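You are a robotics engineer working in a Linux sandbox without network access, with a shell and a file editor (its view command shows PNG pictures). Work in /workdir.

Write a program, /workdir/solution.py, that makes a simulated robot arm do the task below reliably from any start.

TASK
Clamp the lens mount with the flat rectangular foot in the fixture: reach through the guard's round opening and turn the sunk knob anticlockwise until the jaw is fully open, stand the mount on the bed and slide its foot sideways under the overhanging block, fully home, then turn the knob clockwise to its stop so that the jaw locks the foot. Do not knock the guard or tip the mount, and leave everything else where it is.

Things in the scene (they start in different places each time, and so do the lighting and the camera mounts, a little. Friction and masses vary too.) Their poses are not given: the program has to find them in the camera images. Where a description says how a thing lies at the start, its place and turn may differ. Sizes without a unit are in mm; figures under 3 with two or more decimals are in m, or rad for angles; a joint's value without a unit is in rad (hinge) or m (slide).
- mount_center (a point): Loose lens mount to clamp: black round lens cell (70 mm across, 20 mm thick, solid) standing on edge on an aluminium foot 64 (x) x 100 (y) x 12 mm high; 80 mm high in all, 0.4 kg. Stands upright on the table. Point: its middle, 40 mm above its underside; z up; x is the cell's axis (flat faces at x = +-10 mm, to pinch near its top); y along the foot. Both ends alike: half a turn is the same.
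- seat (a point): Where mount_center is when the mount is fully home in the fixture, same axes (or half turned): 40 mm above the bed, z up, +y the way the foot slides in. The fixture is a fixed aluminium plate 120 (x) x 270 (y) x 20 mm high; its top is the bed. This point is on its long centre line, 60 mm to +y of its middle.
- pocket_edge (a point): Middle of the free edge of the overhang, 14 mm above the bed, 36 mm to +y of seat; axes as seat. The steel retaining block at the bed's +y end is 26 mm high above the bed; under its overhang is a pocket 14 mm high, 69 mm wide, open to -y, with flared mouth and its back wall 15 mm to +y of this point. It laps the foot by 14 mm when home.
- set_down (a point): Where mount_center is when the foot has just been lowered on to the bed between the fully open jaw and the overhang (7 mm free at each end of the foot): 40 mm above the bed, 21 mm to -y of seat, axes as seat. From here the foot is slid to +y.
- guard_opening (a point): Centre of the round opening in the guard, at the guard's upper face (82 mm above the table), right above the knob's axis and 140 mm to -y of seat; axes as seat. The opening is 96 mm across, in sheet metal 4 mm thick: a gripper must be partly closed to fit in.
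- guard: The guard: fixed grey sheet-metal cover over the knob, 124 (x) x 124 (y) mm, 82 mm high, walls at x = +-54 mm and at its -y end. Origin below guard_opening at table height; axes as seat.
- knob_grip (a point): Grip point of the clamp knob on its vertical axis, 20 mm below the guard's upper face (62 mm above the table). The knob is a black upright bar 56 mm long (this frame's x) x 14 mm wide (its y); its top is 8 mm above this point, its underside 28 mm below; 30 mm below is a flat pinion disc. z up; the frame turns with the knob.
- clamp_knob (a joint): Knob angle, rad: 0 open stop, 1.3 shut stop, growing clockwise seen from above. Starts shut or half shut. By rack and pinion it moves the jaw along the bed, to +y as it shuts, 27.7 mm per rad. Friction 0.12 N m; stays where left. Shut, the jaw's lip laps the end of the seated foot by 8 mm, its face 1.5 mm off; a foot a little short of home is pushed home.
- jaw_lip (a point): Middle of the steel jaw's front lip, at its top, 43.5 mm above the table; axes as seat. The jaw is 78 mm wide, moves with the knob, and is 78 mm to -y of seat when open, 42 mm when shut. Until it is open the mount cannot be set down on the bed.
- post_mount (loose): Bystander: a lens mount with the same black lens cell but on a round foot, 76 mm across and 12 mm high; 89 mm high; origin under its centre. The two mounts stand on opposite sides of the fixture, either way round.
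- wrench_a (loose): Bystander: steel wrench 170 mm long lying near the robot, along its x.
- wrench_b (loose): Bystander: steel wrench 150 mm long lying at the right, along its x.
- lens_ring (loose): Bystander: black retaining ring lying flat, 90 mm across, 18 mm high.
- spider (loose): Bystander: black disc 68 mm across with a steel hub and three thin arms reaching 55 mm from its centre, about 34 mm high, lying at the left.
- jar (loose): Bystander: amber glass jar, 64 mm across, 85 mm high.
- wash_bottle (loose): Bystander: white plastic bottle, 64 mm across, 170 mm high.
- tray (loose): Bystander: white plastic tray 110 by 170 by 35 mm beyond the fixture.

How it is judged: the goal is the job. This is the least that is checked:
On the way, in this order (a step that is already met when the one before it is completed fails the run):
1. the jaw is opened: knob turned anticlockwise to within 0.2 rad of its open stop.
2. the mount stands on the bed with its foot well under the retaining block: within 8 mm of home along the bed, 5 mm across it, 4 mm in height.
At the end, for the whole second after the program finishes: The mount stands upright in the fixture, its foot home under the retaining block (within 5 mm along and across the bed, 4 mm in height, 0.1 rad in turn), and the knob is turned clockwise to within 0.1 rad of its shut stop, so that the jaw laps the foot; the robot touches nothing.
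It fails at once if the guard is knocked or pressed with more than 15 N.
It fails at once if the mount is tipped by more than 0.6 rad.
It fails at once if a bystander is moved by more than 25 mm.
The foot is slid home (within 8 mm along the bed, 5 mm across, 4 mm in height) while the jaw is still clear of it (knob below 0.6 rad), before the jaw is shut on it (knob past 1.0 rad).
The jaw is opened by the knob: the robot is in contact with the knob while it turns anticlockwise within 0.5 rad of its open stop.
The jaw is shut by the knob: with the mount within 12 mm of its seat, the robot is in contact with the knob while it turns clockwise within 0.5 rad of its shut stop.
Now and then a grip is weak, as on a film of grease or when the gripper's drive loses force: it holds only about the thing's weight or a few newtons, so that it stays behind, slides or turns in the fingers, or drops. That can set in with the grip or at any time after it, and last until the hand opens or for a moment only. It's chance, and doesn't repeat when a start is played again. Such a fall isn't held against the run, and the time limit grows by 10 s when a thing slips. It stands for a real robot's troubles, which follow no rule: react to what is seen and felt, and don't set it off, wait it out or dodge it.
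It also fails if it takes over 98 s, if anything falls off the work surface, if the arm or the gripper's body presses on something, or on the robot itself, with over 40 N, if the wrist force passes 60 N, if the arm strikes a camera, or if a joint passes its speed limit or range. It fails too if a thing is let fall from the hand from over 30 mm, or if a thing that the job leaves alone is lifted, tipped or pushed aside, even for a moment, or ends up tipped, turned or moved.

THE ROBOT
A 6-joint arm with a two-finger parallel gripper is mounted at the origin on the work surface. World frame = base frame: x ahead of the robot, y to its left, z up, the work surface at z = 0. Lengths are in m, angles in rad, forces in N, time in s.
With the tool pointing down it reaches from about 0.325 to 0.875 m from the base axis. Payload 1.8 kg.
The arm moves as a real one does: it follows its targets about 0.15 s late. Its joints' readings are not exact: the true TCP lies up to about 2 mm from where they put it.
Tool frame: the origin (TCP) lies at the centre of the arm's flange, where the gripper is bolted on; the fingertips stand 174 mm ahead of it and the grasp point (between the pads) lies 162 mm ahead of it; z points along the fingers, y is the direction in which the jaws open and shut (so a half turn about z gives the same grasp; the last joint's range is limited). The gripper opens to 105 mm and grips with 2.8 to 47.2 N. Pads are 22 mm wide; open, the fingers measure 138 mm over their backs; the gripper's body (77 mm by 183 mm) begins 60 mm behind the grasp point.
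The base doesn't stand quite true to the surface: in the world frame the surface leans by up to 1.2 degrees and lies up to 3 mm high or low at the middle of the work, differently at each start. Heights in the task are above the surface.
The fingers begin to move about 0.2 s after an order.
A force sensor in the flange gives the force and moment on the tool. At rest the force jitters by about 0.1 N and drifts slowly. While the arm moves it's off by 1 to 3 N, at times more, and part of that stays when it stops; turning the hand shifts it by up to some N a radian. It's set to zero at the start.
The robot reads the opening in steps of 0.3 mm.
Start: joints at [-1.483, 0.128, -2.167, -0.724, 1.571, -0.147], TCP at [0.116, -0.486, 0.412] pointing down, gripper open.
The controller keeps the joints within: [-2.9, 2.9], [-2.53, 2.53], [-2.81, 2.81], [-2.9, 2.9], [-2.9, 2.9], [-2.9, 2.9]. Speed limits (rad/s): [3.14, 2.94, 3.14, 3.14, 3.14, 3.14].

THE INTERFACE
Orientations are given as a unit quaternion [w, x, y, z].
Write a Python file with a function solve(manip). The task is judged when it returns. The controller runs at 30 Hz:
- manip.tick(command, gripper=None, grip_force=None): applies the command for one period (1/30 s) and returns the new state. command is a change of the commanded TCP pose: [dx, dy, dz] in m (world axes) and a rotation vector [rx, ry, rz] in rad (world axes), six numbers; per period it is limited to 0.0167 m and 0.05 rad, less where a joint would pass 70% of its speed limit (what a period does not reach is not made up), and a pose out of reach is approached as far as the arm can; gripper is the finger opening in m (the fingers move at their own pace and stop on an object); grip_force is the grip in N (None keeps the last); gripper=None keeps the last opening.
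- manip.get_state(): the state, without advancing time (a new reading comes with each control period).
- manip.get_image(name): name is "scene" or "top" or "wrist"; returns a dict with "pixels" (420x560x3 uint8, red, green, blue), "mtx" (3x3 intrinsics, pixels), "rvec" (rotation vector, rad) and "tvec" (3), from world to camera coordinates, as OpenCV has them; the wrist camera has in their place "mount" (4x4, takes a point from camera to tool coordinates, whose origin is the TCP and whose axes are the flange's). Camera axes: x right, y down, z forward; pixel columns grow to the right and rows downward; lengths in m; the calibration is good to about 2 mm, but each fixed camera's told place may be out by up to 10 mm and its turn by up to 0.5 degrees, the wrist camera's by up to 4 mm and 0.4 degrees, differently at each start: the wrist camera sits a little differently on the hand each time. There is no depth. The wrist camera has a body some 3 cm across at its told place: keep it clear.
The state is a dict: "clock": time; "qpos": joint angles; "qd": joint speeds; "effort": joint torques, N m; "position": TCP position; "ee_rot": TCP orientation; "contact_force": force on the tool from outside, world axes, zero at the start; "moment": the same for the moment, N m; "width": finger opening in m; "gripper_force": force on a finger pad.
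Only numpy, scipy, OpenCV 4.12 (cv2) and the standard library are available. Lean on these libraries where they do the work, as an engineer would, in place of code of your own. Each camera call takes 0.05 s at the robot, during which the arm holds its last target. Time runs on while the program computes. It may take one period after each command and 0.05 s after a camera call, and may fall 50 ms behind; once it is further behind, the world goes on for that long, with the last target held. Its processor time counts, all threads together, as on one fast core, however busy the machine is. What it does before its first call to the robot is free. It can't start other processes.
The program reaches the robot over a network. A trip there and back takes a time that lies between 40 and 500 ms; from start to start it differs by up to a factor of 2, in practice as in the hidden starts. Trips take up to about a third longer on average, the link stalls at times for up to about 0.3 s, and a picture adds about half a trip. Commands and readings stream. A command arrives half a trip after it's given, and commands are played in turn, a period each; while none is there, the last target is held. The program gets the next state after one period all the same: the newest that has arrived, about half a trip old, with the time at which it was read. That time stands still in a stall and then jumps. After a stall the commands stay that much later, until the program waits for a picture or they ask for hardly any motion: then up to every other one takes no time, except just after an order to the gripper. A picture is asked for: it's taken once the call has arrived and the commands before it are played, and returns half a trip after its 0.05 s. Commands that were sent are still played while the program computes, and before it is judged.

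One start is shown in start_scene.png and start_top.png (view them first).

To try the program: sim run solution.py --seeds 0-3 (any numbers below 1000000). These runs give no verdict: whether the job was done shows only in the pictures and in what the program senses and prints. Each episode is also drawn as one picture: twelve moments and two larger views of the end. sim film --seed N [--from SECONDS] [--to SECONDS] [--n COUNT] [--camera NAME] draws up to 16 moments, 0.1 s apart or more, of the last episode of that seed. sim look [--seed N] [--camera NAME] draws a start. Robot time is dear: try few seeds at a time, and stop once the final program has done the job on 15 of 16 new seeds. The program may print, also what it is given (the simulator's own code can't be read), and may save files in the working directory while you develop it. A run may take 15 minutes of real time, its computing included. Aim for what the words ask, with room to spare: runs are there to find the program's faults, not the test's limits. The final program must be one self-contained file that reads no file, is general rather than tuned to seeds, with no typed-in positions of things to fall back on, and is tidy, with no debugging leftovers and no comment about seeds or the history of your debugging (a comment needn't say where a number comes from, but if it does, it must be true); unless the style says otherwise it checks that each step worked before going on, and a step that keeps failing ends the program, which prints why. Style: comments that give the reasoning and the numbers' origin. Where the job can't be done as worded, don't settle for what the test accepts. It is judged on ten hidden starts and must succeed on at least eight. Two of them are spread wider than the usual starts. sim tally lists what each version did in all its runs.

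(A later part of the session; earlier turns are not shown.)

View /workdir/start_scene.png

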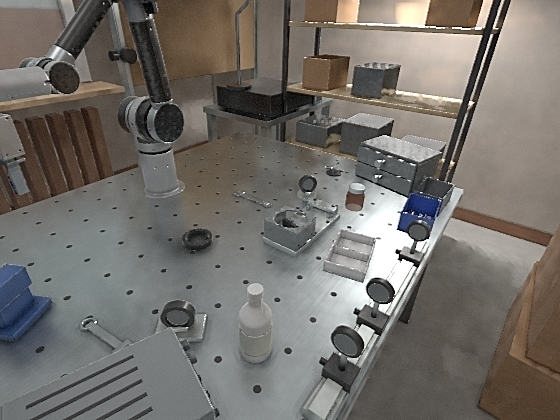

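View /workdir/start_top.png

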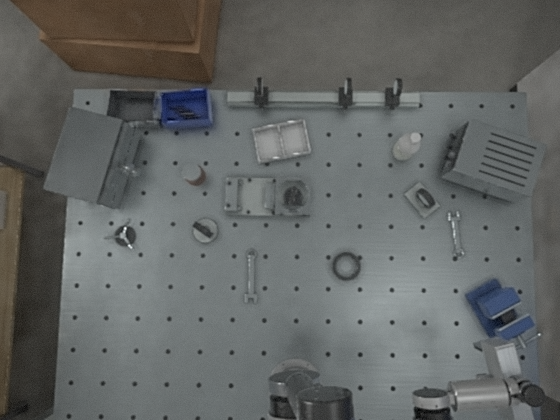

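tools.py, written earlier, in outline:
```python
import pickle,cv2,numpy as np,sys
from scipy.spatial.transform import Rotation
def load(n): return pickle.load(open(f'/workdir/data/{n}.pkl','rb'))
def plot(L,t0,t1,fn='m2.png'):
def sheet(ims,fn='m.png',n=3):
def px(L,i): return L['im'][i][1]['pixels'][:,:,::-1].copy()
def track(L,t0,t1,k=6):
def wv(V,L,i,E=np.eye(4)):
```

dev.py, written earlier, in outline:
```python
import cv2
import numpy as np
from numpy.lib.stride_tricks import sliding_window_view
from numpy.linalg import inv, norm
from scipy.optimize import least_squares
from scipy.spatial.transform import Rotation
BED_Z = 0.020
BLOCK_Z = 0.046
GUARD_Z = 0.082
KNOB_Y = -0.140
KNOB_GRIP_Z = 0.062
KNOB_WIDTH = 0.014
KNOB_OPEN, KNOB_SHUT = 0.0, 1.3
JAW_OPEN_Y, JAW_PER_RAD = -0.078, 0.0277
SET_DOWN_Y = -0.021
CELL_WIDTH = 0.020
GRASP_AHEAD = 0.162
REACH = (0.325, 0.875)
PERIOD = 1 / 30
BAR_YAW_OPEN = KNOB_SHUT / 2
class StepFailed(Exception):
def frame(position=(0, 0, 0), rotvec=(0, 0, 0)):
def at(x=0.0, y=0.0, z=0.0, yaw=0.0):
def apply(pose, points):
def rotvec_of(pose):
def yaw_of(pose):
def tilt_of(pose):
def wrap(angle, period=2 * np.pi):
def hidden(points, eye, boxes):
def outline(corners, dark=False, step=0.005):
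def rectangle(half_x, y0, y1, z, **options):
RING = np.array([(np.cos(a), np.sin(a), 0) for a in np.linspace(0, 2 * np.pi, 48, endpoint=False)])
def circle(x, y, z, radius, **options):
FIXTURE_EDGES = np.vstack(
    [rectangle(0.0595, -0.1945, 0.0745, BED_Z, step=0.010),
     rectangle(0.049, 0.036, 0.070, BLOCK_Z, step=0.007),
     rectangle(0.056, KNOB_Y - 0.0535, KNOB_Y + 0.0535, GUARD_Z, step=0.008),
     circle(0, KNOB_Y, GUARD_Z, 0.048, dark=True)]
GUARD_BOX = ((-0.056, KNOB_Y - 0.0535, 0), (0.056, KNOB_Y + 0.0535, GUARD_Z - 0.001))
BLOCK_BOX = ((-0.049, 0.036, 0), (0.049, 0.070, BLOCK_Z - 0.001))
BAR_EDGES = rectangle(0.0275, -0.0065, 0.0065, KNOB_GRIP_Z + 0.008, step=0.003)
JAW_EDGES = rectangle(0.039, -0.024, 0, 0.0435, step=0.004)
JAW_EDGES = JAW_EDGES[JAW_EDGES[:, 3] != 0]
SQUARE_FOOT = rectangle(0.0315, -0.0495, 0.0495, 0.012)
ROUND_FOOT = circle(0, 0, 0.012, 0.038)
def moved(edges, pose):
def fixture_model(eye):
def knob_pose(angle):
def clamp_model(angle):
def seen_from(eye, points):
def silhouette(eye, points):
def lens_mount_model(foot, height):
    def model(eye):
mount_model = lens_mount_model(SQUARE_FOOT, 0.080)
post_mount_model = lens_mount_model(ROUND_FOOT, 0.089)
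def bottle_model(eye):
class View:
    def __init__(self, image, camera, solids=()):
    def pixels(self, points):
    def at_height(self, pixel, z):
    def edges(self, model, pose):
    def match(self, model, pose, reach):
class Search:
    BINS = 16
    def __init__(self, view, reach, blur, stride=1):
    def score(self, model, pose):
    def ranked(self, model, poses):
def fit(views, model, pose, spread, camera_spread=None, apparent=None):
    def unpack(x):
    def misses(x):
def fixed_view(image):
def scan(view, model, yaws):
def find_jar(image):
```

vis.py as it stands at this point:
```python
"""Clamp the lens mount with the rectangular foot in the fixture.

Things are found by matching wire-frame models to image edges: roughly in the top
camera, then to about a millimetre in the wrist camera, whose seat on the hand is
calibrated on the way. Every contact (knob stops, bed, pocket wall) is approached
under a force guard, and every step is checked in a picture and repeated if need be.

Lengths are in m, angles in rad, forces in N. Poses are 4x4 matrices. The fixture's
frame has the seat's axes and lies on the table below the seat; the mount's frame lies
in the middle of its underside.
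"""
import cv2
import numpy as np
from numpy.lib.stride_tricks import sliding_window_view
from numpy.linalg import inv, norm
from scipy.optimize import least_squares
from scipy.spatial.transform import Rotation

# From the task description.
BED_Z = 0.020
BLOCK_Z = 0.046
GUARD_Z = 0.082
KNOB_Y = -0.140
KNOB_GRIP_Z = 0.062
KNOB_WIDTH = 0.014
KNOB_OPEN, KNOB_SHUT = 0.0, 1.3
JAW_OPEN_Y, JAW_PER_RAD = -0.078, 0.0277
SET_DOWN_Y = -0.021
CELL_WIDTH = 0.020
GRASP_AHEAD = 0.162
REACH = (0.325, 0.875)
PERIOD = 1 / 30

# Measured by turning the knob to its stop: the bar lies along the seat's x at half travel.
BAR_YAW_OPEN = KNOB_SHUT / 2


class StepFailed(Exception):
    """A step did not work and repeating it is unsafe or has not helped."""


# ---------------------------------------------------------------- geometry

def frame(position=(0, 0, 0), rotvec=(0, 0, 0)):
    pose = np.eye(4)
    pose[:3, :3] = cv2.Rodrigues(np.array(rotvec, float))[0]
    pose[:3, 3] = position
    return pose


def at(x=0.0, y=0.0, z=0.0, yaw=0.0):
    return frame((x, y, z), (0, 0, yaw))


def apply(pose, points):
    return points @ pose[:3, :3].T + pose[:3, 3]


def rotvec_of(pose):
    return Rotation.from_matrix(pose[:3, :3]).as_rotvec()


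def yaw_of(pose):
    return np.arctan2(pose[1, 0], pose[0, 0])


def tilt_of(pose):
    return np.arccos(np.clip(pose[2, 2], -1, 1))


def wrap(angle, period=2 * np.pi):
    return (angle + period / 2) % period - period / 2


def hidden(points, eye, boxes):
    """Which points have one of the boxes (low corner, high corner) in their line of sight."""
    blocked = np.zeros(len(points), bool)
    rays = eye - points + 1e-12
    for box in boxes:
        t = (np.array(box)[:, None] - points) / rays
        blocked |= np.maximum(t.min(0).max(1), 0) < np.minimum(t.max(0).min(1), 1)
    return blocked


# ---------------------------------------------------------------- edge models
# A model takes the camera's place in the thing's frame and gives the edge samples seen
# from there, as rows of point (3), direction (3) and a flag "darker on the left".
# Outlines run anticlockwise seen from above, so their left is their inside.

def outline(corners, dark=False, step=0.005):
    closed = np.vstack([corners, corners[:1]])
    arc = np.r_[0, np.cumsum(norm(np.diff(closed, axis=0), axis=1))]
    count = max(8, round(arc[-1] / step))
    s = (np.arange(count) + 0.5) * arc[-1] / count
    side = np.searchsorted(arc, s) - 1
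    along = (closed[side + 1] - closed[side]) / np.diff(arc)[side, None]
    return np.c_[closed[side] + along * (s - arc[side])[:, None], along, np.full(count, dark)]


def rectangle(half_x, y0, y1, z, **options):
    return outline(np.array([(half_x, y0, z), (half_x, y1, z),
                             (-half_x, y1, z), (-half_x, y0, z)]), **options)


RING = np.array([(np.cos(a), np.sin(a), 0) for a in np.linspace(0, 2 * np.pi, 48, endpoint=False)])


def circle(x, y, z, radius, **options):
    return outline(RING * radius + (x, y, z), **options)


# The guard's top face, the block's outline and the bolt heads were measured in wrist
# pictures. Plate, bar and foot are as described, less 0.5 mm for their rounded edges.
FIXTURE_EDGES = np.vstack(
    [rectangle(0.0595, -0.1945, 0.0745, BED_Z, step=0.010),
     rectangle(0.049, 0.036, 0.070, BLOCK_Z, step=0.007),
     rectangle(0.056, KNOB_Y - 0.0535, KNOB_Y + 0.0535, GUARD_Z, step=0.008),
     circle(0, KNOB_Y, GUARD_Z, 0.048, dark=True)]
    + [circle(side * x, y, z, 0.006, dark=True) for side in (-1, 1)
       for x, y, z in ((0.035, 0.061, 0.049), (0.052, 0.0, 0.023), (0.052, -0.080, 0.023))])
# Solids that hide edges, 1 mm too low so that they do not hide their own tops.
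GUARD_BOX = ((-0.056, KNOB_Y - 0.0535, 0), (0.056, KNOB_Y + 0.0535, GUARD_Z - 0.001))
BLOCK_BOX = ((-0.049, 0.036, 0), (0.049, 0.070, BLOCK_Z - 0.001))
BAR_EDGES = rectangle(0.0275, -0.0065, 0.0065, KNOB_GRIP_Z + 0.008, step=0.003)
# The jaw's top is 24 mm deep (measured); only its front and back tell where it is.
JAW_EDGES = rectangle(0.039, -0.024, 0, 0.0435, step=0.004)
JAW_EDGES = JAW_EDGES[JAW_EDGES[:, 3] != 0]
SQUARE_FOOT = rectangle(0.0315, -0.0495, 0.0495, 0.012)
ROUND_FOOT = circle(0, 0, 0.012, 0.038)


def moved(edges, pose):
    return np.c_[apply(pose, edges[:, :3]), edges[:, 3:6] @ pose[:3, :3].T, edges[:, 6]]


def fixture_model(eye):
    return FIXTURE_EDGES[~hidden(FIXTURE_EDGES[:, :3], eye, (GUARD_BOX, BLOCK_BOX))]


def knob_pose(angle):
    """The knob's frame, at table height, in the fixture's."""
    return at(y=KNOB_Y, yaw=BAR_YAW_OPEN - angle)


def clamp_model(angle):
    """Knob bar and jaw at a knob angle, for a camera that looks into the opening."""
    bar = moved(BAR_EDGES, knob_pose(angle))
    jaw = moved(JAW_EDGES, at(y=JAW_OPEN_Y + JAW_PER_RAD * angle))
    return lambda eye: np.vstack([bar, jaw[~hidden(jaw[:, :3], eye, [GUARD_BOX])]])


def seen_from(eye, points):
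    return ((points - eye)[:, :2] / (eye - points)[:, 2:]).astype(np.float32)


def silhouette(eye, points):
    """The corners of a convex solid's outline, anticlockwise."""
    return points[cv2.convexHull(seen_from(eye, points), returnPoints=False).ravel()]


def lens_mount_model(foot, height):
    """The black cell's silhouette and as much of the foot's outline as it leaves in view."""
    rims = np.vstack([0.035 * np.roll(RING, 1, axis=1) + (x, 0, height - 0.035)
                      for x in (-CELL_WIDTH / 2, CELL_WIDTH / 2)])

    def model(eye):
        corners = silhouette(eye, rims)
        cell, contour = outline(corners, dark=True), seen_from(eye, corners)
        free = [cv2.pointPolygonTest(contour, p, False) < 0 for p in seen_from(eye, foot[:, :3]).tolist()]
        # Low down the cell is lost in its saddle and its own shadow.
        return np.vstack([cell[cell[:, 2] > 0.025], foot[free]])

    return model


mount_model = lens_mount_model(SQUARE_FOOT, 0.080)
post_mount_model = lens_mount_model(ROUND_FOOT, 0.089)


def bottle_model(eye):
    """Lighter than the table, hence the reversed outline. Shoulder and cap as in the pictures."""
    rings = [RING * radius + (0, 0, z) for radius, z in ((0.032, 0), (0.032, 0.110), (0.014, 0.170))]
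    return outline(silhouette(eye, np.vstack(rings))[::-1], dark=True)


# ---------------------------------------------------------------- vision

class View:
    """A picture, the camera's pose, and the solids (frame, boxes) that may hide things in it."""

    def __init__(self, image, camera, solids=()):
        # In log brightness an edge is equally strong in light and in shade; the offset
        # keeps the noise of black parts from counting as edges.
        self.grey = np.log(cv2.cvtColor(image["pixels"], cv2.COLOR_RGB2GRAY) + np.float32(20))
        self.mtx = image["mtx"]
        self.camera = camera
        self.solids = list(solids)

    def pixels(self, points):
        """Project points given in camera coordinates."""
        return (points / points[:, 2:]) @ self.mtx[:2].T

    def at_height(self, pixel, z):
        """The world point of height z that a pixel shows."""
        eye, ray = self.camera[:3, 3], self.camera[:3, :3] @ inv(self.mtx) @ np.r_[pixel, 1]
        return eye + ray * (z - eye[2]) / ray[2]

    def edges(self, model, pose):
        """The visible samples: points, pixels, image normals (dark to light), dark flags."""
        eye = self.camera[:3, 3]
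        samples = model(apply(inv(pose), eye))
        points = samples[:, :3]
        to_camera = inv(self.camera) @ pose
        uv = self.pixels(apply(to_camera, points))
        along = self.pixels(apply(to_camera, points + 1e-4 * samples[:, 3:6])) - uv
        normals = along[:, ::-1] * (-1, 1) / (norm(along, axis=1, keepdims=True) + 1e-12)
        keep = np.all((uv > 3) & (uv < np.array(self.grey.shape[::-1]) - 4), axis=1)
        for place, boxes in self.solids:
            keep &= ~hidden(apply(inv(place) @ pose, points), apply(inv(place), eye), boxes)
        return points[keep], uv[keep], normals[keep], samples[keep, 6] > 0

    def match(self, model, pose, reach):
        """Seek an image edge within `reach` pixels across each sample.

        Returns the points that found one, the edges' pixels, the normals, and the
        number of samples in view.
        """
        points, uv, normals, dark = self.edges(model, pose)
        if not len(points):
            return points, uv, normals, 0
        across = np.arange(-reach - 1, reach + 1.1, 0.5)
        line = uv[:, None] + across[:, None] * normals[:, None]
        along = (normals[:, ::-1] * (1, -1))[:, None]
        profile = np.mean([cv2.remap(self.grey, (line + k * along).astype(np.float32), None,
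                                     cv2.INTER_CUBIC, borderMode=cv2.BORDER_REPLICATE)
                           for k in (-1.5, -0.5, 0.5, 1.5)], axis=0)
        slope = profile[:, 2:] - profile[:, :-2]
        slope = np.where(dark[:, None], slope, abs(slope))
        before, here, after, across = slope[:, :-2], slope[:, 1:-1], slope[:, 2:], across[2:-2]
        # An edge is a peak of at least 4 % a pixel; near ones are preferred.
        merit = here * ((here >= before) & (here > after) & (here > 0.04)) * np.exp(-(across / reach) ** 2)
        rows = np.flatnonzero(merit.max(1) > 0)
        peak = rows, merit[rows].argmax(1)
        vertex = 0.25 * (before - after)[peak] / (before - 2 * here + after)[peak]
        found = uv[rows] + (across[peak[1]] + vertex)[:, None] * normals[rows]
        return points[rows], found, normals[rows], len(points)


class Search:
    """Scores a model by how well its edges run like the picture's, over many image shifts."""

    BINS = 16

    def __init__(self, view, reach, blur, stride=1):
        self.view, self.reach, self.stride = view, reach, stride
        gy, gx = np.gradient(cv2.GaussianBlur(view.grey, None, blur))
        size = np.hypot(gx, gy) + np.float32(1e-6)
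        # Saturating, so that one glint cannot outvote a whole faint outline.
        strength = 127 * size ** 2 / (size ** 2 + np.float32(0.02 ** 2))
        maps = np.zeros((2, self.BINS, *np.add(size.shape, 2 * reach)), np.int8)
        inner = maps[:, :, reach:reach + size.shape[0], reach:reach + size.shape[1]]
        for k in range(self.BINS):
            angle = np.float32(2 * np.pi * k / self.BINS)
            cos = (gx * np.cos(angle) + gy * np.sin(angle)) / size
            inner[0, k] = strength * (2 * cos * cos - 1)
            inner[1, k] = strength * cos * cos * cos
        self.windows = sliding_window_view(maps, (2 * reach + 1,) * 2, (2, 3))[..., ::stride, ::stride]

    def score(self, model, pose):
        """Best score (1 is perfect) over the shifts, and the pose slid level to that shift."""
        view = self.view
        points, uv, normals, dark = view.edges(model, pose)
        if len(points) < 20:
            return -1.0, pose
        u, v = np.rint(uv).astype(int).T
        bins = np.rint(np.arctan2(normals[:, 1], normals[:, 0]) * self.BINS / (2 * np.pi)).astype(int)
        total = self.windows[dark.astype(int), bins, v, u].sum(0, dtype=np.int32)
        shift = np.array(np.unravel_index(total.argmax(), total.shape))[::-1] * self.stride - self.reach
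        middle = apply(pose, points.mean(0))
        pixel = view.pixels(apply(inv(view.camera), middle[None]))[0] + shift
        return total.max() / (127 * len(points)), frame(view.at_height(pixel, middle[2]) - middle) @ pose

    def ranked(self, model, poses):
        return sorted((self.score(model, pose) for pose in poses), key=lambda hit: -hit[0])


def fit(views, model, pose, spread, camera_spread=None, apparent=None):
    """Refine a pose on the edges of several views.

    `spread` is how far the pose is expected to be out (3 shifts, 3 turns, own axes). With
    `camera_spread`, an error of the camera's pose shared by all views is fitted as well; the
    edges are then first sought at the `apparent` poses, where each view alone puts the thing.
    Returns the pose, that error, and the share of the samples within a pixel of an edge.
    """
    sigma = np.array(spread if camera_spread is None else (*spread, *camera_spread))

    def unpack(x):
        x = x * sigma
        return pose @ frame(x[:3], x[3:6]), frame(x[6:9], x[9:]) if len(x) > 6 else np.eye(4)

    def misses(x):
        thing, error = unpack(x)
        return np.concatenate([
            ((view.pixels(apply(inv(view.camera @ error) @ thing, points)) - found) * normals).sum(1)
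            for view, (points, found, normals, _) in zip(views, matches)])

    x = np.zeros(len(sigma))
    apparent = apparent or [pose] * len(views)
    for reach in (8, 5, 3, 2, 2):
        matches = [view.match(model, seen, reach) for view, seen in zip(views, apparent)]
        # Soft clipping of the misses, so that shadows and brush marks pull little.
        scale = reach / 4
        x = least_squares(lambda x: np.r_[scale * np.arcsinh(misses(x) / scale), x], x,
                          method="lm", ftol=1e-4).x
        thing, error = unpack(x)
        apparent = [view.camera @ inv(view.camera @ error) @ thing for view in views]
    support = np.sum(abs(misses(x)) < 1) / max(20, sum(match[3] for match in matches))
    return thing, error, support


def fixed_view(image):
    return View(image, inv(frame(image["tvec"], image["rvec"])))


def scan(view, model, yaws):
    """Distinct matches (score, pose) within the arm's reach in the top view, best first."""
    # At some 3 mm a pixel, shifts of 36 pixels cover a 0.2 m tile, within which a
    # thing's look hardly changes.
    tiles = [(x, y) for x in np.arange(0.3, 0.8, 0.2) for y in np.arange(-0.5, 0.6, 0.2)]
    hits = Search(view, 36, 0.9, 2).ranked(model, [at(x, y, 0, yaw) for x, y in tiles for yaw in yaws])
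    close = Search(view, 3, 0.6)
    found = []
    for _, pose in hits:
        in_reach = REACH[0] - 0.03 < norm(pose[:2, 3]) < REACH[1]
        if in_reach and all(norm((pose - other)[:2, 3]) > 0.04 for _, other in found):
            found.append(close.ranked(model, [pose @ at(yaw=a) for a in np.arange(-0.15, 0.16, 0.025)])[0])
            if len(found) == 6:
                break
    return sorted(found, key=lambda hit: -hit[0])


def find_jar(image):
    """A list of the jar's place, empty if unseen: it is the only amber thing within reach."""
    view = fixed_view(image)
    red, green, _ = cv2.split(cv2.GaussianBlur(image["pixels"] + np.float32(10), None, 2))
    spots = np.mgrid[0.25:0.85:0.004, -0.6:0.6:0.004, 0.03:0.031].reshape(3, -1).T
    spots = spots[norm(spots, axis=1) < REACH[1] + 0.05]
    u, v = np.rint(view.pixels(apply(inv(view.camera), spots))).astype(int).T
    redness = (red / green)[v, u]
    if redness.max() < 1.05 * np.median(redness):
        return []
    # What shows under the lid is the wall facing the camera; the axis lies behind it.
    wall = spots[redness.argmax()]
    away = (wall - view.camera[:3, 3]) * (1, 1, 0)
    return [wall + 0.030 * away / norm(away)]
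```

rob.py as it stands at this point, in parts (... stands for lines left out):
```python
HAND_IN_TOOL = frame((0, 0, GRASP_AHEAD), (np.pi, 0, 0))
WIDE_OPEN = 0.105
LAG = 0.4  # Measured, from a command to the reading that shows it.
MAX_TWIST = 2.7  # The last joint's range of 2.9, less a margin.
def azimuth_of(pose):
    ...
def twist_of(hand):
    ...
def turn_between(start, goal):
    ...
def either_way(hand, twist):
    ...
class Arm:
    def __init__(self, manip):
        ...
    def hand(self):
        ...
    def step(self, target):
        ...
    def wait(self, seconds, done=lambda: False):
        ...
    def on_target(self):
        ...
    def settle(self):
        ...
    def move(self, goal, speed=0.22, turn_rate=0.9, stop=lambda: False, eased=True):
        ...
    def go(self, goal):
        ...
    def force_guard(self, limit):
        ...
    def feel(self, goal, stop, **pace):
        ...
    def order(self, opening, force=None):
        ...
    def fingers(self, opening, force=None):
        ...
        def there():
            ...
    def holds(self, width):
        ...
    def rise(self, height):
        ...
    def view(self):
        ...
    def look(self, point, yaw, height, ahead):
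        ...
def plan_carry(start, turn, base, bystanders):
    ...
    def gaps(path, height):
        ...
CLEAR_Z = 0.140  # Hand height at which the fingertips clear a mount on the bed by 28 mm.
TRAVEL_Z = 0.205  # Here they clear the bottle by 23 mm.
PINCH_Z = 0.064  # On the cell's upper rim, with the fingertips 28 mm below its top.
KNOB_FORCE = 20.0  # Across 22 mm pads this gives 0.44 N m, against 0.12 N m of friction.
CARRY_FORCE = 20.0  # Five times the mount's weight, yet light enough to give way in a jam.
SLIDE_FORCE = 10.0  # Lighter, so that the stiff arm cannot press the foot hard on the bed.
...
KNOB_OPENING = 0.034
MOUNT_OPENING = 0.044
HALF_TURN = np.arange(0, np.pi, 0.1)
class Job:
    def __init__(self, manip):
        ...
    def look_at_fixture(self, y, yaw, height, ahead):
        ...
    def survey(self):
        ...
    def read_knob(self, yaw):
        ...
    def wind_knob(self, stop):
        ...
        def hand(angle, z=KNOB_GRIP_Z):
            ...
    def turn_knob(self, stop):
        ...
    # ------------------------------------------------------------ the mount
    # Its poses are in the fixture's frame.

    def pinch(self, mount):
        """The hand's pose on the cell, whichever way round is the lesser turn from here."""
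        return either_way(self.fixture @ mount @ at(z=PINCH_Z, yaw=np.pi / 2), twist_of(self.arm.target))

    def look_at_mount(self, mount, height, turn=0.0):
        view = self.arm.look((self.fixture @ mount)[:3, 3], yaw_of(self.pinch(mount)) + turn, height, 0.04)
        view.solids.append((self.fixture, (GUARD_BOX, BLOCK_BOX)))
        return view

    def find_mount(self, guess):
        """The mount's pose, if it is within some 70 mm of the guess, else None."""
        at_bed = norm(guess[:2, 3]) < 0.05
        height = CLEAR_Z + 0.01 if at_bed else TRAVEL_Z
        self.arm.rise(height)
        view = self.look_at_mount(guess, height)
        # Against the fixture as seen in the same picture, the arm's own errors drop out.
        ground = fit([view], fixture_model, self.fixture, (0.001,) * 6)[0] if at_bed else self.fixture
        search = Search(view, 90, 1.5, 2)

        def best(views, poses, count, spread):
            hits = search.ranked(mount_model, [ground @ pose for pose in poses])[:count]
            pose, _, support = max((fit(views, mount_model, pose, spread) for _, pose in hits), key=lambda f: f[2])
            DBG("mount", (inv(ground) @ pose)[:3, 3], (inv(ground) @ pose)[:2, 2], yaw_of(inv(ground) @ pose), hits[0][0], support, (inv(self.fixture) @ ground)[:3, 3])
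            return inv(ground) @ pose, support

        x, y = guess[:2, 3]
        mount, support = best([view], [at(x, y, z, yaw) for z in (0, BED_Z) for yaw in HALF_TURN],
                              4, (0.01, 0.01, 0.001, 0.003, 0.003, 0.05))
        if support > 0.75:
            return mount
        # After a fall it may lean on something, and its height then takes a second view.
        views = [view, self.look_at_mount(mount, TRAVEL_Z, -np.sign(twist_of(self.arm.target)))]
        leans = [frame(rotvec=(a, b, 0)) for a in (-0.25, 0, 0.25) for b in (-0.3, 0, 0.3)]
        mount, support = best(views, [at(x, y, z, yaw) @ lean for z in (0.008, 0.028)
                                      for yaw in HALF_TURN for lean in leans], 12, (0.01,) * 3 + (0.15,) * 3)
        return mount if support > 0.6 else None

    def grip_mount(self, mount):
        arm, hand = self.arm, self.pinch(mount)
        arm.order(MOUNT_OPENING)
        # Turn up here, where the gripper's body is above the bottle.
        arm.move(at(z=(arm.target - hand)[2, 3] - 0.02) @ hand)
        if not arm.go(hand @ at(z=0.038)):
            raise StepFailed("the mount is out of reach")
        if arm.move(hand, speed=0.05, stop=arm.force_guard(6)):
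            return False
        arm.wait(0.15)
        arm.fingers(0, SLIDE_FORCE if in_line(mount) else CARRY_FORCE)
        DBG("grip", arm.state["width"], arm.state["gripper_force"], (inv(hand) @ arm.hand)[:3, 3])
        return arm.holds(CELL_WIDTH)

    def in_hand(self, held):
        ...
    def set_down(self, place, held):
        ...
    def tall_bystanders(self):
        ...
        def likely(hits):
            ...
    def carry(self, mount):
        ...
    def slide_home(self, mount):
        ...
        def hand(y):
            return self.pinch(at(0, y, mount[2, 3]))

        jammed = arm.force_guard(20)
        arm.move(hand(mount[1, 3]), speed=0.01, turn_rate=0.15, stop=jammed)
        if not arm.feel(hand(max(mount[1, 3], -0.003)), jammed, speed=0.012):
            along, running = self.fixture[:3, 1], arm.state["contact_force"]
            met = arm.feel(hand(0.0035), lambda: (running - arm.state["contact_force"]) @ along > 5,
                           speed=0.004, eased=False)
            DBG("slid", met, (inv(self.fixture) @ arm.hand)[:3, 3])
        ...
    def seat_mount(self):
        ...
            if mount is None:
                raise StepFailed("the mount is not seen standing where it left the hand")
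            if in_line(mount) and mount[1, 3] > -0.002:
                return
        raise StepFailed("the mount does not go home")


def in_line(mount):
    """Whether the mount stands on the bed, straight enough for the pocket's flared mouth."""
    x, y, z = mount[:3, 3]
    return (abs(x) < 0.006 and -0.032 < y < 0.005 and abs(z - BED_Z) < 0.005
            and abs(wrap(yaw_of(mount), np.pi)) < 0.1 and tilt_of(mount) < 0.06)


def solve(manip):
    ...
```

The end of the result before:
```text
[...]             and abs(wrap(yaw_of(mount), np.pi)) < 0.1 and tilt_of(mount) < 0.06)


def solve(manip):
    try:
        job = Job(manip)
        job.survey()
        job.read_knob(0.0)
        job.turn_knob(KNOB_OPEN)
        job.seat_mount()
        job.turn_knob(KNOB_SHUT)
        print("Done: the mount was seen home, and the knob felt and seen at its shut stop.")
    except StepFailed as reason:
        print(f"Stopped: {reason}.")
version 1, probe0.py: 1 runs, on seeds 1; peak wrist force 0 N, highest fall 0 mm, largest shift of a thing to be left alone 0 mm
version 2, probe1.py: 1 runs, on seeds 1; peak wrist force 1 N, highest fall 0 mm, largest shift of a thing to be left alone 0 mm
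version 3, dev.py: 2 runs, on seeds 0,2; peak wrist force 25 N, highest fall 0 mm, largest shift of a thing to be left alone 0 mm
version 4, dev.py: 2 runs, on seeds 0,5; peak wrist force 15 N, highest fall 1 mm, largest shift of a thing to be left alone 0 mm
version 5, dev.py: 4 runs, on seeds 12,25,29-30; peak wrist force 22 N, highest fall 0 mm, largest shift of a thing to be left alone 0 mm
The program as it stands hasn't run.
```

```bash
cd /workdir; python3 - <<'E'
def rep(s,a,b):
    assert s.count(a)==1,a
    return s.replace(a,b)
s=open('vis.py').read()
s=rep(s,"((0.035, 0.061, 0.049), (0.052, 0.0, 0.023), (0.052, -0.080, 0.023))","((0.035, 0.0605, 0.048), (0.052, 0.0, 0.022), (0.052, -0.080, 0.022))")
open('vis.py','w').write(s)
s=open('rob.py').read()
s=rep(s,'''        mount, support = best([view], [at(x, y, z, yaw) for z in (0, BED_Z) for yaw in HALF_TURN],
                              4, (0.01, 0.01, 0.001, 0.003, 0.003, 0.05))''','''        # The surveyed lean is good to about 0.01 rad, so heights are less sure far from the fixture.
        mount, support = best([view], [at(x, y, z, yaw) for z in (0, BED_Z) for yaw in HALF_TURN],
                              4, (0.01, 0.01, 0.001 + 0.005 * np.hypot(x, y), 0.004, 0.004, 0.05))''')
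s=rep(s,"return mount if support > 0.6 else None","return mount if support > 0.62 else None  # The round-footed mount was seen to reach 0.55.")
s=rep(s,'''            met = arm.feel(hand(0.0035), lambda: (running - arm.state["contact_force"]) @ along > 5,
                           speed=0.004, eased=False)
''','''
            def home():
                # The foot meets the wall 1 mm past the seat. Joint friction keeps the hand up to
                # 4 mm behind its target, so the target goes further and the reading ends the push.
                return ((running - arm.state["contact_force"]) @ along > 5
                        or (inv(self.fixture) @ arm.hand)[1, 3] > 0.002)

            met = arm.feel(hand(0.007), home, speed=0.004, eased=False)
''')
open('rob.py','w').write(s)
E
cat vis.py rob.py wrapdbg.py > dev.py
cat > inject.py <<'E'

_tick=_Rec.tick
_I={'grips':0,'n':0,'drop':None,'im0':0}
def _t2(s,c,gripper=None,grip_force=None):
    if gripper==0:
        _I['grips']+=1; _I['n']=0; _I['im0']=len(_L['im'])
        if _I['grips'] in WEAK: grip_force=2.8; DBG('INJECT weak')
    ev=[e for e in _L['ev'] if e[2][0]=='route']
    if DROP and len(ev)==1 and _I['drop'] is None:
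        legs=len(ev[0][2])-1
        if len(_L['im'])-_I['im0']==DROP[0]%legs:
            _I['n']+=1
            if _I['n']==DROP[1]: _I['drop']=0; gripper=0.023; DBG('INJECT drop')
    elif _I['drop'] is not None:
        _I['drop']+=1
        if _I['drop']==8: gripper=0.0
    return _tick(s,c,gripper,grip_force)
_Rec.tick=_t2
E
mk(){ (cat dev.py inject.py; echo "WEAK=$2; DROP=$3") > $1; }
mk injA.py "(1,3)" None; mk injB.py "()" "(1,22)"; mk injC.py "()" "(-1,8)"
sim run injA.py --seeds 3; sim run injB.py --seeds 7; sim run injC.py --seeds 6
```

```text
seed 3: ran (78.08 s, 1.86 s of it while the program computed)
  peaks (forces smoothed over 0.04 s; joint_speed as a share of its limit): {'wrist_N': 26.82, 'joint_speed': 0.56}
  printed:
    11.0 survey [ 0.5881 -0.0231 -0.0005] [-0.0142  0.0034] 0.0766 [-0.0014  0.0007 -0.    ] [ 0.0004  0.0002 -0.0026] 0.8148
    12.4 knob 0.9995 0.5918
    15.1 INJECT weak
    16.2 knob grip 0.0152 [ 0.0008 -0.0005  0.001 ]
    19.6 knob 0.7876 0.5799
    The knob reads 0.79 rad and its stop was not felt: once more.
    23.4 knob grip 0.014 [ 0.0011 -0.0005  0.0015]
    26.8 turned True -0.0536 0.0146
    29.3 knob -0.0098 0.6084
    32.3 mount [-0.1032 -0.3381 -0.0036] [-0.001  -0.0008] -0.0 0.896 0.9515 [0. 0. 0.]
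    35.2 INJECT weak
    36.1 grip 0.02 2.8001 [0.0008 0.0004 0.0003]
    36.1 route [-0.1032 -0.3381  0.06   -0.    ] [-0.105 -0.021  0.06  -0.   ] [ 0.    -0.021  0.06  -0.   ]
    The mount has slipped out of the fingers.
    39.5 mount [-0.1045 -0.338  -0.004 ] [-0.0011 -0.0006] 0.0023 0.8597 0.9558 [0. 0. 0.]
    43.3 grip 0.02 19.9698 [0.0009 0.0004 0.0002]
    43.3 route [-0.1045 -0.338   0.06    0.0023] [-0.105 -0.021  0.06  -0.   ] [ 0.    -0.021  0.06  -0.   ]
    44.4 in hand [-0.0018 -0.0004 -0.0667] [ 0.0024 -0.0014] 0.8519 19.972
    47.5 in hand [-0.0023 -0.0009 -0.0635] [-0.0055  0.0033] 0.9231 19.9716
    49.1 in hand [ 0.     -0.0003 -0.066 ] [ 0.0025 -0.0042] 0.7818 19.9717
    52.7 down True [ 0.0003  0.0002 -0.0005]
    54.9 mount [ 0.0005 -0.022   0.0196] [-0.0018 -0.0011] 0.0047 0.8292 0.8761 [ 0.0005 -0.0001 -0.0003]
    58.4 grip 0.02 10.002 [ 0.0001 -0.      0.0008]
    62.8 slid True [0.0014 0.0014 0.0845]
    65.1 mount [0.0011 0.0013 0.0194] [-0.0023 -0.0017] 3.1407 0.7179 0.9043 [ 0.0005 -0.0003 -0.0001]
    69.5 knob grip 0.014 [ 0.0001 -0.0006  0.0014]
    73.7 turned True -0.057 0.0146
    76.2 knob 1.2819 0.7032
    Done: the mount was seen home, and the knob felt and seen at its shut stop.
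    /workdir/data/r15957018.pkl
seed 3 drawn, picture: /workdir/pics/film_11_3.png
1 run
seed 7: ran (82.97 s, 2.0 s of it while the program computed)
  peaks (forces smoothed over 0.04 s; joint_speed as a share of its limit): {'wrist_N': 17.85, 'joint_speed': 0.51}
  printed:
    11.4 survey [0.5144 0.1801 0.0018] [-0.0124 -0.0074] -0.2492 [0.0002 0.0009 0.0011] [ 0.0043 -0.0033  0.0042] 0.8216
    13.0 knob 0.9407 0.6904
    16.5 knob grip 0.014 [ 0.0006 -0.      0.0011]
    20.1 turned True -0.0567 0.0146
    22.6 knob -0.0218 0.5867
    26.5 mount [ 0.0612 -0.5491 -0.0046] [ 0.0047 -0.0015] 2.913 0.8494 0.9558 [ 0. -0.  0.]
    30.3 grip 0.02 20.0043 [ 0.001  -0.0005  0.0006]
    30.3 route [ 0.0612 -0.5491  0.06    2.913 ] [ 0.15   -0.2     0.06    3.0273] [ 0.105  -0.021   0.06   -3.1416] [ 0.     -0.021   0.06   -3.1416]
    31.4 in hand [-0.0017 -0.0001 -0.0663] [-0.0021 -0.0012] 0.8519 19.9987
    32.4 INJECT drop
    The mount has slipped out of the fingers.
    35.8 mount [ 0.0729 -0.4419 -0.004 ] [ 0.003  -0.0015] 2.9647 0.5361 0.8989 [ 0. -0.  0.]
    39.7 grip 0.02 20.0026 [ 0.0012 -0.0007  0.0004]
    39.7 route [ 0.0729 -0.4419  0.06    2.9647] [ 0.1    -0.35    0.06    3.0532] [ 0.105  -0.021   0.06    3.1416] [ 0.     -0.021   0.06    3.1416]
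    The mount has slipped out of the fingers.
    43.0 mount [ 0.0708 -0.441  -0.003 ] [ 0.0038 -0.0008] 2.9665 0.7563 0.9469 [ 0. -0.  0.]
    46.8 grip 0.02 20.0068 [ 0.001  -0.0004  0.0006]
    46.8 route [ 0.0708 -0.441   0.06    2.9665] [ 0.1   -0.35   0.06   3.054] [ 0.105  -0.021   0.06   -3.1416] [ 0.     -0.021   0.06   -3.1416]
    48.0 in hand [-0.0017 -0.0001 -0.0667] [-0.0032 -0.0017] 0.9444 19.9996
    49.6 in hand [-0.0015  0.0001 -0.0657] [-0.0015 -0.0038] 0.9074 19.9995
    52.7 in hand [-0.0012 -0.0003 -0.0635] [-0.001   0.0006] 0.9434 19.9996
    54.4 in hand [-0.0012 -0.0001 -0.0668] [-0.0023 -0.0004] 0.8333 19.9996
    57.6 down True [ 0.0002 -0.0005  0.0013]
    59.8 mount [ 0.0001 -0.0201  0.0201] [0.0032 0.0024] 0.0024 0.7868 0.9646 [ 0.0001  0.0004 -0.0001]
    63.3 grip 0.02 10.0028 [0.0006 0.     0.0008]
    66.9 slid True [0.0002 0.0005 0.085 ]
    69.0 mount [-0.0003  0.0004  0.0194] [0.0017 0.0002] -3.1402 0.8053 0.9043 [ 0.0001  0.0005 -0.0001]
    74.7 knob grip 0.014 [-0.0004 -0.0003  0.0008]
    78.7 turned True -0.0512 0.0146
    81.2 knob 1.2878 0.713
    Done: the mount was seen home, and the knob felt and seen at its shut stop.
    /workdir/data/r16030796.pkl
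seed 7 drawn, picture: /workdir/pics/film_12_7.png
1 run
seed 6: ran (44.78 s, 2.36 s of it while the program computed)
  peaks (forces smoothed over 0.04 s; joint_speed as a share of its limit): {'wrist_N': 13.01, 'joint_speed': 0.44}
  printed:
    11.1 survey [0.5298 0.0279 0.0021] [0.0081 0.0032] -0.1132 [-0.0031  0.0004  0.0011] [0.0014 0.0014 0.0008] 0.8445
    12.6 knob 1.2588 0.6641
    16.6 knob grip 0.014 [ 0.0008 -0.0001  0.0011]
    20.8 turned True -0.0534 0.0146
    23.4 knob -0.0185 0.6584
    27.1 mount [0.0008 0.1994 0.0002] [0.0009 0.0023] 0.7618 0.7207 0.9204 [-0. -0.  0.]
    30.9 grip 0.02 19.9872 [ 0.0007 -0.      0.0008]
    30.9 route [0.0008 0.1994 0.06   0.7618] [0.1    0.1    0.06   0.3809] [ 0.105 -0.021  0.06   0.   ] [ 0.    -0.021  0.06   0.   ]
    32.0 in hand [-0.0024  0.     -0.066 ] [-0.0013 -0.001 ] 0.8654 19.3443
    34.0 in hand [-0.0022  0.0001 -0.0684] [ 0.0012 -0.0021] 0.8333 20.0
    35.8 in hand [-0.0016  0.0003 -0.0667] [-0.001 -0.005] 0.8148 20.0001
    36.4 INJECT drop
    The mount has slipped out of the fingers.
    39.8 mount [ 0.039  -0.0235  0.001 ] [-0.0005 -0.0012] 3.0885 0.3218 0.5922 [0.0003 0.0001 0.0001]
    42.2 mount [ 0.0314 -0.0193  0.0143] [ 0.1838 -0.3074] 3.0684 0.4364 0.5778 [0.0003 0.0001 0.0001]
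    Stopped: the mount is not seen standing where it left the hand.
    /workdir/data/r16067647.pkl
seed 6 drawn, picture: /workdir/pics/film_13_6.png
1 run
```

```bash
cd /workdir; python3 -c "
from tools import *
L=load('r16067647'); sheet([cv2.resize(px(L,i),None,fx=1.6,fy=1.6) for i in(-2,-1)],n=2); track(L,36,38.2,3); print(); track(load('r16030796'),39.5,41.2,3)"; sim film --seed 6 --from 36.4 --to 38.6 --n 12 --camera wrist
```

View /workdir/m.png

```text
36.18 [630.69  -2.07 129.77] [ 2.42 -0.13  0.85] [ 2.16 -0.45 -0.1 ] 0.002 [-6.36 -8.82 -3.09] 20.0 20.0
36.31 [619.08  -0.75 129.86] [14.03 -1.45  0.77] [ 2.15 -0.49 -0.1 ] 0.002 [-6.22 -9.07 -3.14] 20.0 20.0
36.40 [599.9    1.43 130.01] [33.21 -3.63  0.63] [ 2.15 -0.51 -0.1 ] 0.001 [-5.99 -8.9  -3.36] 20.0 20.0
36.40 [576.94   4.04 130.19] [56.17 -6.24  0.45] [ 2.15 -0.51 -0.09] 0.001 [-5.99 -8.9  -3.36] 20.0 20.0
36.40 [554.76   6.56 130.36] [78.35 -8.76  0.28] [ 2.15 -0.51 -0.09] 0.001 [-5.99 -8.9  -3.36] 20.0 20.0
36.70 [537.74   8.49 130.5 ] [80.2  -8.87 -0.82] [ 2.44  1.88 -0.08] 0.260 [-6.63 -9.28 -3.33] 20.0 20.0
36.80 [529.26   9.46 130.56] [84.56 -9.36  1.47] [ 1.87 -2.9  -0.09] 0.214 [-4.79 -9.39 -2.27] 20.0 20.0
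36.88 [528.68   9.52 130.57] [75.56 -8.28  0.33] [ 1.93 -2.35 -0.09] 0.565 [-5.37 -9.04 -3.64] 20.0 20.0
37.01 [528.68   9.52 130.57] [50.38 -5.26 -0.04] [ 2.08 -1.12 -0.09] 0.715 [-5.8  -9.53  0.98] 22.2 0.0
37.10 [528.68   9.52 130.57] [31.58 -3.01  1.77] [ 1.72 -4.02 -0.07] 0.649 [-7.04 -9.62  0.9 ] 22.8 0.0
37.20 [528.68   9.52 130.57] [14.63 -0.99  3.01] [ 1.53 -5.64 -0.07] 0.445 [-6.08 -9.18 -0.26] 23.0 0.0
37.30 [528.68   9.52 130.57] [5.01 0.16 3.52] [ 1.47 -6.15 -0.07] 0.176 [-6.23 -9.6   0.17] 12.6 0.0
37.90 [528.68   9.52 130.57] [ 0.49 -0.27  1.87] [ 1.89 -2.61 -1.91] 0.002 [-5.77 -9.5  -0.02] 0.6 0.0
38.00 [528.68   9.52 130.57] [ 0.46 -0.29  1.84] [ 1.91 -2.54 -1.25] 0.001 [-5.84 -9.32  0.03] 0.6 0.0
38.11 [528.68   9.52 130.57] [ 0.43 -0.28  1.82] [ 1.91 -2.49 -1.25] 0.002 [-5.77 -9.42  0.11] 0.6 0.0

39.54 [ 475.59 -266.71   58.02] [-1.09 -0.84  0.37] [-1.08  1.95 -1.11] 0.002 [ 0.4  -2.59  1.81] 20.0 20.0
39.62 [ 475.59 -266.71   58.02] [-1.1  -0.82  0.34] [-1.01  1.99 -1.11] 0.002 [ 0.81 -2.56  0.72] 20.0 20.0
39.72 [ 475.59 -266.71   58.02] [-1.11 -0.82  0.34] [-1.01  2.03 -1.67] 0.003 [ 0.49 -2.67  0.5 ] 20.0 20.0
39.83 [ 475.49 -266.75   65.01] [-1.01 -0.79 -6.63] [-0.78  2.3  -1.67] 0.001 [ 0.55 -2.57  0.34] 20.0 20.0
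39.93 [ 475.22 -266.84   82.9 ] [ -0.74  -0.7  -24.53] [-0.16  3.03 -1.66] 0.001 [ 0.73 -2.96  0.22] 20.0 20.0
39.99 [ 474.91 -266.95  103.91] [ -0.43  -0.58 -45.54] [ 0.57  3.87 -1.64] 0.001 [ 0.45 -2.71  0.25] 20.0 20.0
40.14 [ 474.68 -267.03  118.85] [ -1.22   0.27 -57.09] [ 5.23  9.87 -1.66] 0.350 [-0.38 -2.03 -5.97] 20.0 20.0
40.23 [ 474.64 -267.05  122.02] [ -1.18   0.3  -48.81] [ 5.78 10.58 -1.65] 0.522 [ 0.52 -1.64 -4.22] 20.0 20.0
40.34 [ 474.64 -267.05  122.02] [ -0.69  -0.07 -24.46] [ 1.37  4.79 -1.64] 0.585 [ 0.62 -4.39  0.65] 6.5 0.0
40.74 [ 474.64 -267.05  122.02] [-0.62 -0.13  0.18] [-1.13  1.52 -1.65] 0.013 [ 0.17 -2.26  0.02] 0.6 0.0
40.83 [ 474.64 -267.05  122.02] [-0.48 -0.23  0.25] [-1.03  1.64 -1.65] 0.006 [ 0.52 -2.35 -0.04] 0.6 0.0
40.96 [ 474.64 -267.05  122.02] [-0.39 -0.31  0.29] [-0.96  1.73 -1.65] 0.004 [ 0.48 -2.57  0.01] 0.6 0.0
41.03 [ 474.64 -267.05  122.02] [-0.35 -0.33  0.31] [-0.96  1.74 -0.84] 0.003 [ 0.62 -2.3  -0.38] 0.8 0.0
41.16 [ 474.64 -267.05  122.02] [-0.32 -0.36  0.32] [-0.94  1.76 -0.54] 0.003 [ 0.29 -2.62 -0.13] 18.0 0.0
picture: /workdir/pics/part_2_6.png
```

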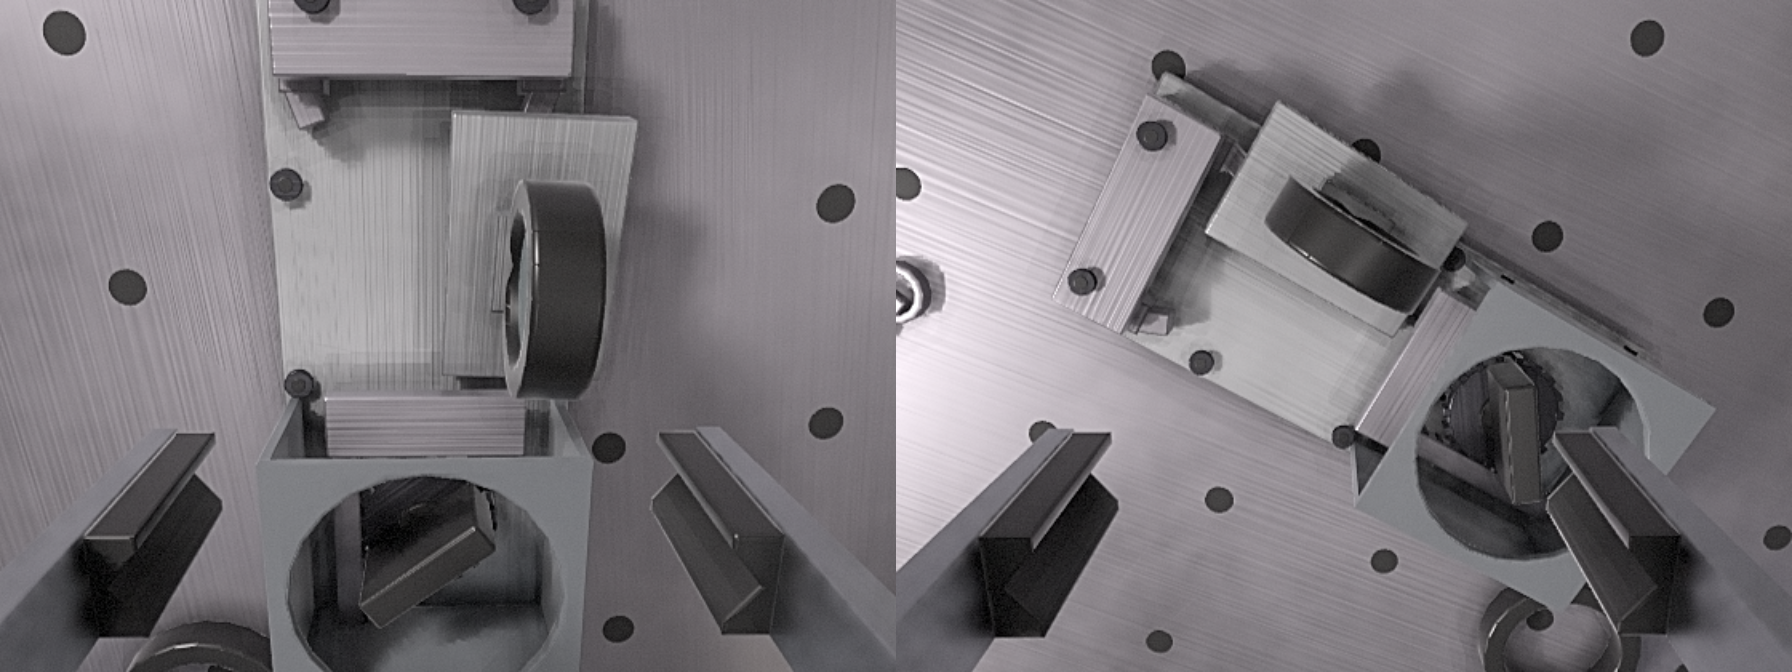

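```bash
cd /workdir; python3 - <<'E'
def rep(s,a,b):
    assert s.count(a)==1,a
    return s.replace(a,b)
s=open('vis.py').read()
s=rep(s,'''def fixed_view(''','''def best_fit(views, model, guesses, spread):
    """The best supported of the fits from several guesses: pose and support."""
    pose, _, support = max((fit(views, model, guess, spread) for guess in guesses), key=lambda f: f[2])
    return pose, support


def stereo_search(views, model, poses):
    """Shift each pose to where the views' lines of sight to its matches meet. Best first."""
    wide, close = ([Search(view, reach, 1.5, 2) for view in views] for reach in (90, 4))
    eyes = [view.camera[:3, 3] for view in views]
    hits = []
    for pose in poses:
        # Each matrix gives a point's offset from one line of sight.
        rays = [search.score(model, pose)[1][:3, 3] - eye for search, eye in zip(wide, eyes)]
        offsets = [np.eye(3) - np.outer(ray, ray) / (ray @ ray) for ray in rays]
        place = np.linalg.solve(sum(offsets), sum(offset @ eye for offset, eye in zip(offsets, eyes)))
        if abs(place[2] - pose[2, 3]) < 0.08:
            pose = frame(place - pose[:3, 3]) @ pose
            hits.append((sum(search.score(model, pose)[0] for search in close), pose))
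    return [pose for _, pose in sorted(hits, key=lambda hit: -hit[0])]


def fixed_view(''')
open('vis.py','w').write(s)
s=open('rob.py').read()
a=s.index("    def look_at_mount"); b=s.index("    def grip_mount")
s=s[:a]+'''    def look_at_mount(self, mount, height, ahead):
        view = self.arm.look((self.fixture @ mount)[:3, 3], yaw_of(self.pinch(mount)), height, ahead)
        view.solids.append((self.fixture, (GUARD_BOX, BLOCK_BOX)))
        return view

    def find_mount(self, guess):
        """The mount's pose, if it is within some 70 mm of the guess, else None."""
        at_bed = in_line(guess)
        height = CLEAR_Z + 0.01 if at_bed else TRAVEL_Z
        self.arm.rise(height)
        view = self.look_at_mount(guess, height, 0.04)
        # Against the fixture as seen in the same picture, the arm's own errors drop out.
        ground = fit([view], fixture_model, self.fixture, (0.001,) * 6)[0] if at_bed else self.fixture
        x, y = guess[:2, 3]
        hits = Search(view, 90, 1.5, 2).ranked(
            mount_model, [ground @ at(x, y, z, yaw) for z in (0, BED_Z) for yaw in HALF_TURN])
        # The surveyed lean is good to about 0.01 rad, so heights are less sure far from the fixture.
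        pose, support = best_fit([view], mount_model, [pose for _, pose in hits[:4]],
                                 (0.01, 0.01, 0.001 + 0.005 * np.hypot(x, y), 0.004, 0.004, 0.05))
        DBG("mount", (inv(ground) @ pose)[:3, 3], (inv(ground) @ pose)[:2, 2], yaw_of(inv(ground) @ pose), hits[0][0], support)
        if support < 0.75:
            # After a fall it may lean on something, and its height then takes a second view.
            views = [view, self.look_at_mount(inv(ground) @ pose, TRAVEL_Z, -0.05)]
            pose, support = find_leaning(views, pose)
            DBG("leaning", (inv(ground) @ pose)[:3, 3], (inv(ground) @ pose)[:2, 2], yaw_of(inv(ground) @ pose), support)
        # The mount with the round foot was seen to reach a support of 0.55.
        return inv(ground) @ pose if support > 0.62 else None

'''+s[b:]
s=rep(s,'''def in_line(mount):''','''def find_leaning(views, rough):
    """Pose and support of a mount that may lean, given the nearest upright match."""
    # With one edge of its foot up on the 20 mm plate it leans by up to 0.3 rad.
    steps = np.linspace(-0.3, 0.3, 5)
    middle = at(*rough[:2, 3], BED_Z, yaw_of(rough))
    poses = [middle @ at(yaw=yaw) @ frame(rotvec=(a, b, 0)) for yaw in 0.7 * steps for a in steps for b in steps]
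    spread = (0.01,) * 3 + (0.15,) * 3
    pose, _ = best_fit(views, mount_model, [rough] + stereo_search(views, mount_model, poses)[:8], spread)
    return best_fit(views, mount_model, [pose], spread)


def in_line(mount):''')
open('rob.py','w').write(s)
E
cat vis.py rob.py wrapdbg.py > dev.py
cat > t9.py <<'E'
from tools import *
import dev as V,time
from dev import *
np.set_printoptions(precision=4,suppress=True)
L=load('r16067647'); F,E,_=survey(V,L); vs=[wv(V,L,i,E) for i in(-2,-1)]
for v in vs: v.solids.append((F,(GUARD_BOX,BLOCK_BOX)))
t=time.process_time(); p,s=find_leaning(vs,F@at(.039,-.0235,.001,3.0885)); print((inv(F)@p)[:3,2:].T,s,time.process_time()-t)
E
python3 t9.py
mk(){ (cat dev.py inject.py; echo "WEAK=$2; DROP=$3") > $1; }
mk injC.py "()" "(-1,6)"; sim run injC.py --seeds 6,8 | grep -v "knob grip\|in hand \["
```

```text
[[ 0.005  -0.1464  0.9892]
 [ 0.0399 -0.0233  0.0269]] 0.7010309278350515 0.6237101299999999
seed 6: ran (78.73 s, 2.42 s of it while the program computed)
  peaks (forces smoothed over 0.04 s; joint_speed as a share of its limit): {'wrist_N': 16.53, 'joint_speed': 0.43}
  printed:
    11.0 survey [0.5297 0.0279 0.0021] [0.008  0.0037] -0.1134 [-0.003   0.0004  0.0011] [0.0013 0.0012 0.001 ] 0.8551
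    12.5 knob 1.2544 0.7273
    20.8 turned True -0.054 0.0146
    23.4 knob -0.0109 0.6219
    27.1 mount [0.0008 0.1994 0.0003] [0.0009 0.0023] 0.7625 0.7222 0.9292
    31.0 grip 0.02 19.9837 [ 0.0007 -0.      0.0008]
    31.0 route [0.0008 0.1994 0.06   0.7625] [0.1    0.1    0.06   0.3813] [ 0.105 -0.021  0.06   0.   ] [ 0.    -0.021  0.06   0.   ]
    36.3 INJECT drop
    The mount has slipped out of the fingers.
    40.2 mount [ 0.0264 -0.0118  0.0193] [-0.0011 -0.0004] 0.0012 0.3063 0.6044
    41.9 leaning [ 0.1058 -0.0322 -0.0013] [ 0.0101 -0.0178] -0.1398 0.8385
    46.5 grip 0.02 19.9992 [-0.0003 -0.0002  0.0008]
    46.5 route [ 0.1058 -0.0322  0.06   -0.1398] [ 0.105  -0.021   0.06    0.0003] [ 0.     -0.021   0.06    0.0003]
    53.8 down True [-0.      0.      0.0007]
    56.0 mount [-0.0005 -0.0196  0.0195] [ 0.0052 -0.0026] -3.1372 0.8896 0.9558
    59.5 grip 0.02 9.9934 [ 0.0003 -0.0001  0.0009]
    63.4 slid True [-0.0005  0.0011  0.0844]
    65.7 mount [-0.0011  0.0013  0.0203] [ 0.0046 -0.    ] -3.1398 0.6975 0.8936
    74.2 turned True -0.0532 0.0146
    76.8 knob 1.2784 0.7825
    Done: the mount was seen home, and the knob felt and seen at its shut stop.
    /workdir/data/r17154150.pkl
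seed 8: ran (41.96 s, 2.0 s of it while the program computed)
  peaks (forces smoothed over 0.04 s; joint_speed as a share of its limit): {'wrist_N': 7.37, 'joint_speed': 0.44}
  printed:
    11.3 survey [ 0.596  0.053 -0.001] [0.0048 0.0086] 0.257 [-0.0001 -0.0001 -0.0005] [ 0.0008 -0.003  -0.0016] 0.8342
    12.7 knob 0.7845 0.7244
    19.5 turned True -0.0587 0.0146
    22.1 knob -0.0149 0.7605
    25.2 mount [0.019  0.2827 0.0023] [ 0.001  -0.0004] 2.9994 0.886 0.9558
    29.1 grip 0.02 20.004 [0.0008 0.0003 0.0009]
    29.1 route [0.019  0.2827 0.06   2.9994] [-0.1     0.1     0.06    3.0705] [-0.105  -0.021   0.06   -3.1416] [ 0.     -0.021   0.06   -3.1416]
    34.8 INJECT drop
    The mount has slipped out of the fingers.
    38.1 mount [-0.0242 -0.0333  0.0205] [ 0.0045 -0.0003] 0.0088 0.2555 0.4757
    39.6 leaning [-0.024  -0.0293  0.0345] [ 0.0124 -0.0474] 0.0071 0.5611
    Stopped: the mount is not seen standing where it left the hand.
    /workdir/data/r17128266.pkl
seed 6 drawn, picture: /workdir/pics/film_15_6.png
seed 8 drawn, picture: /workdir/pics/film_15_8.png
2 run
```

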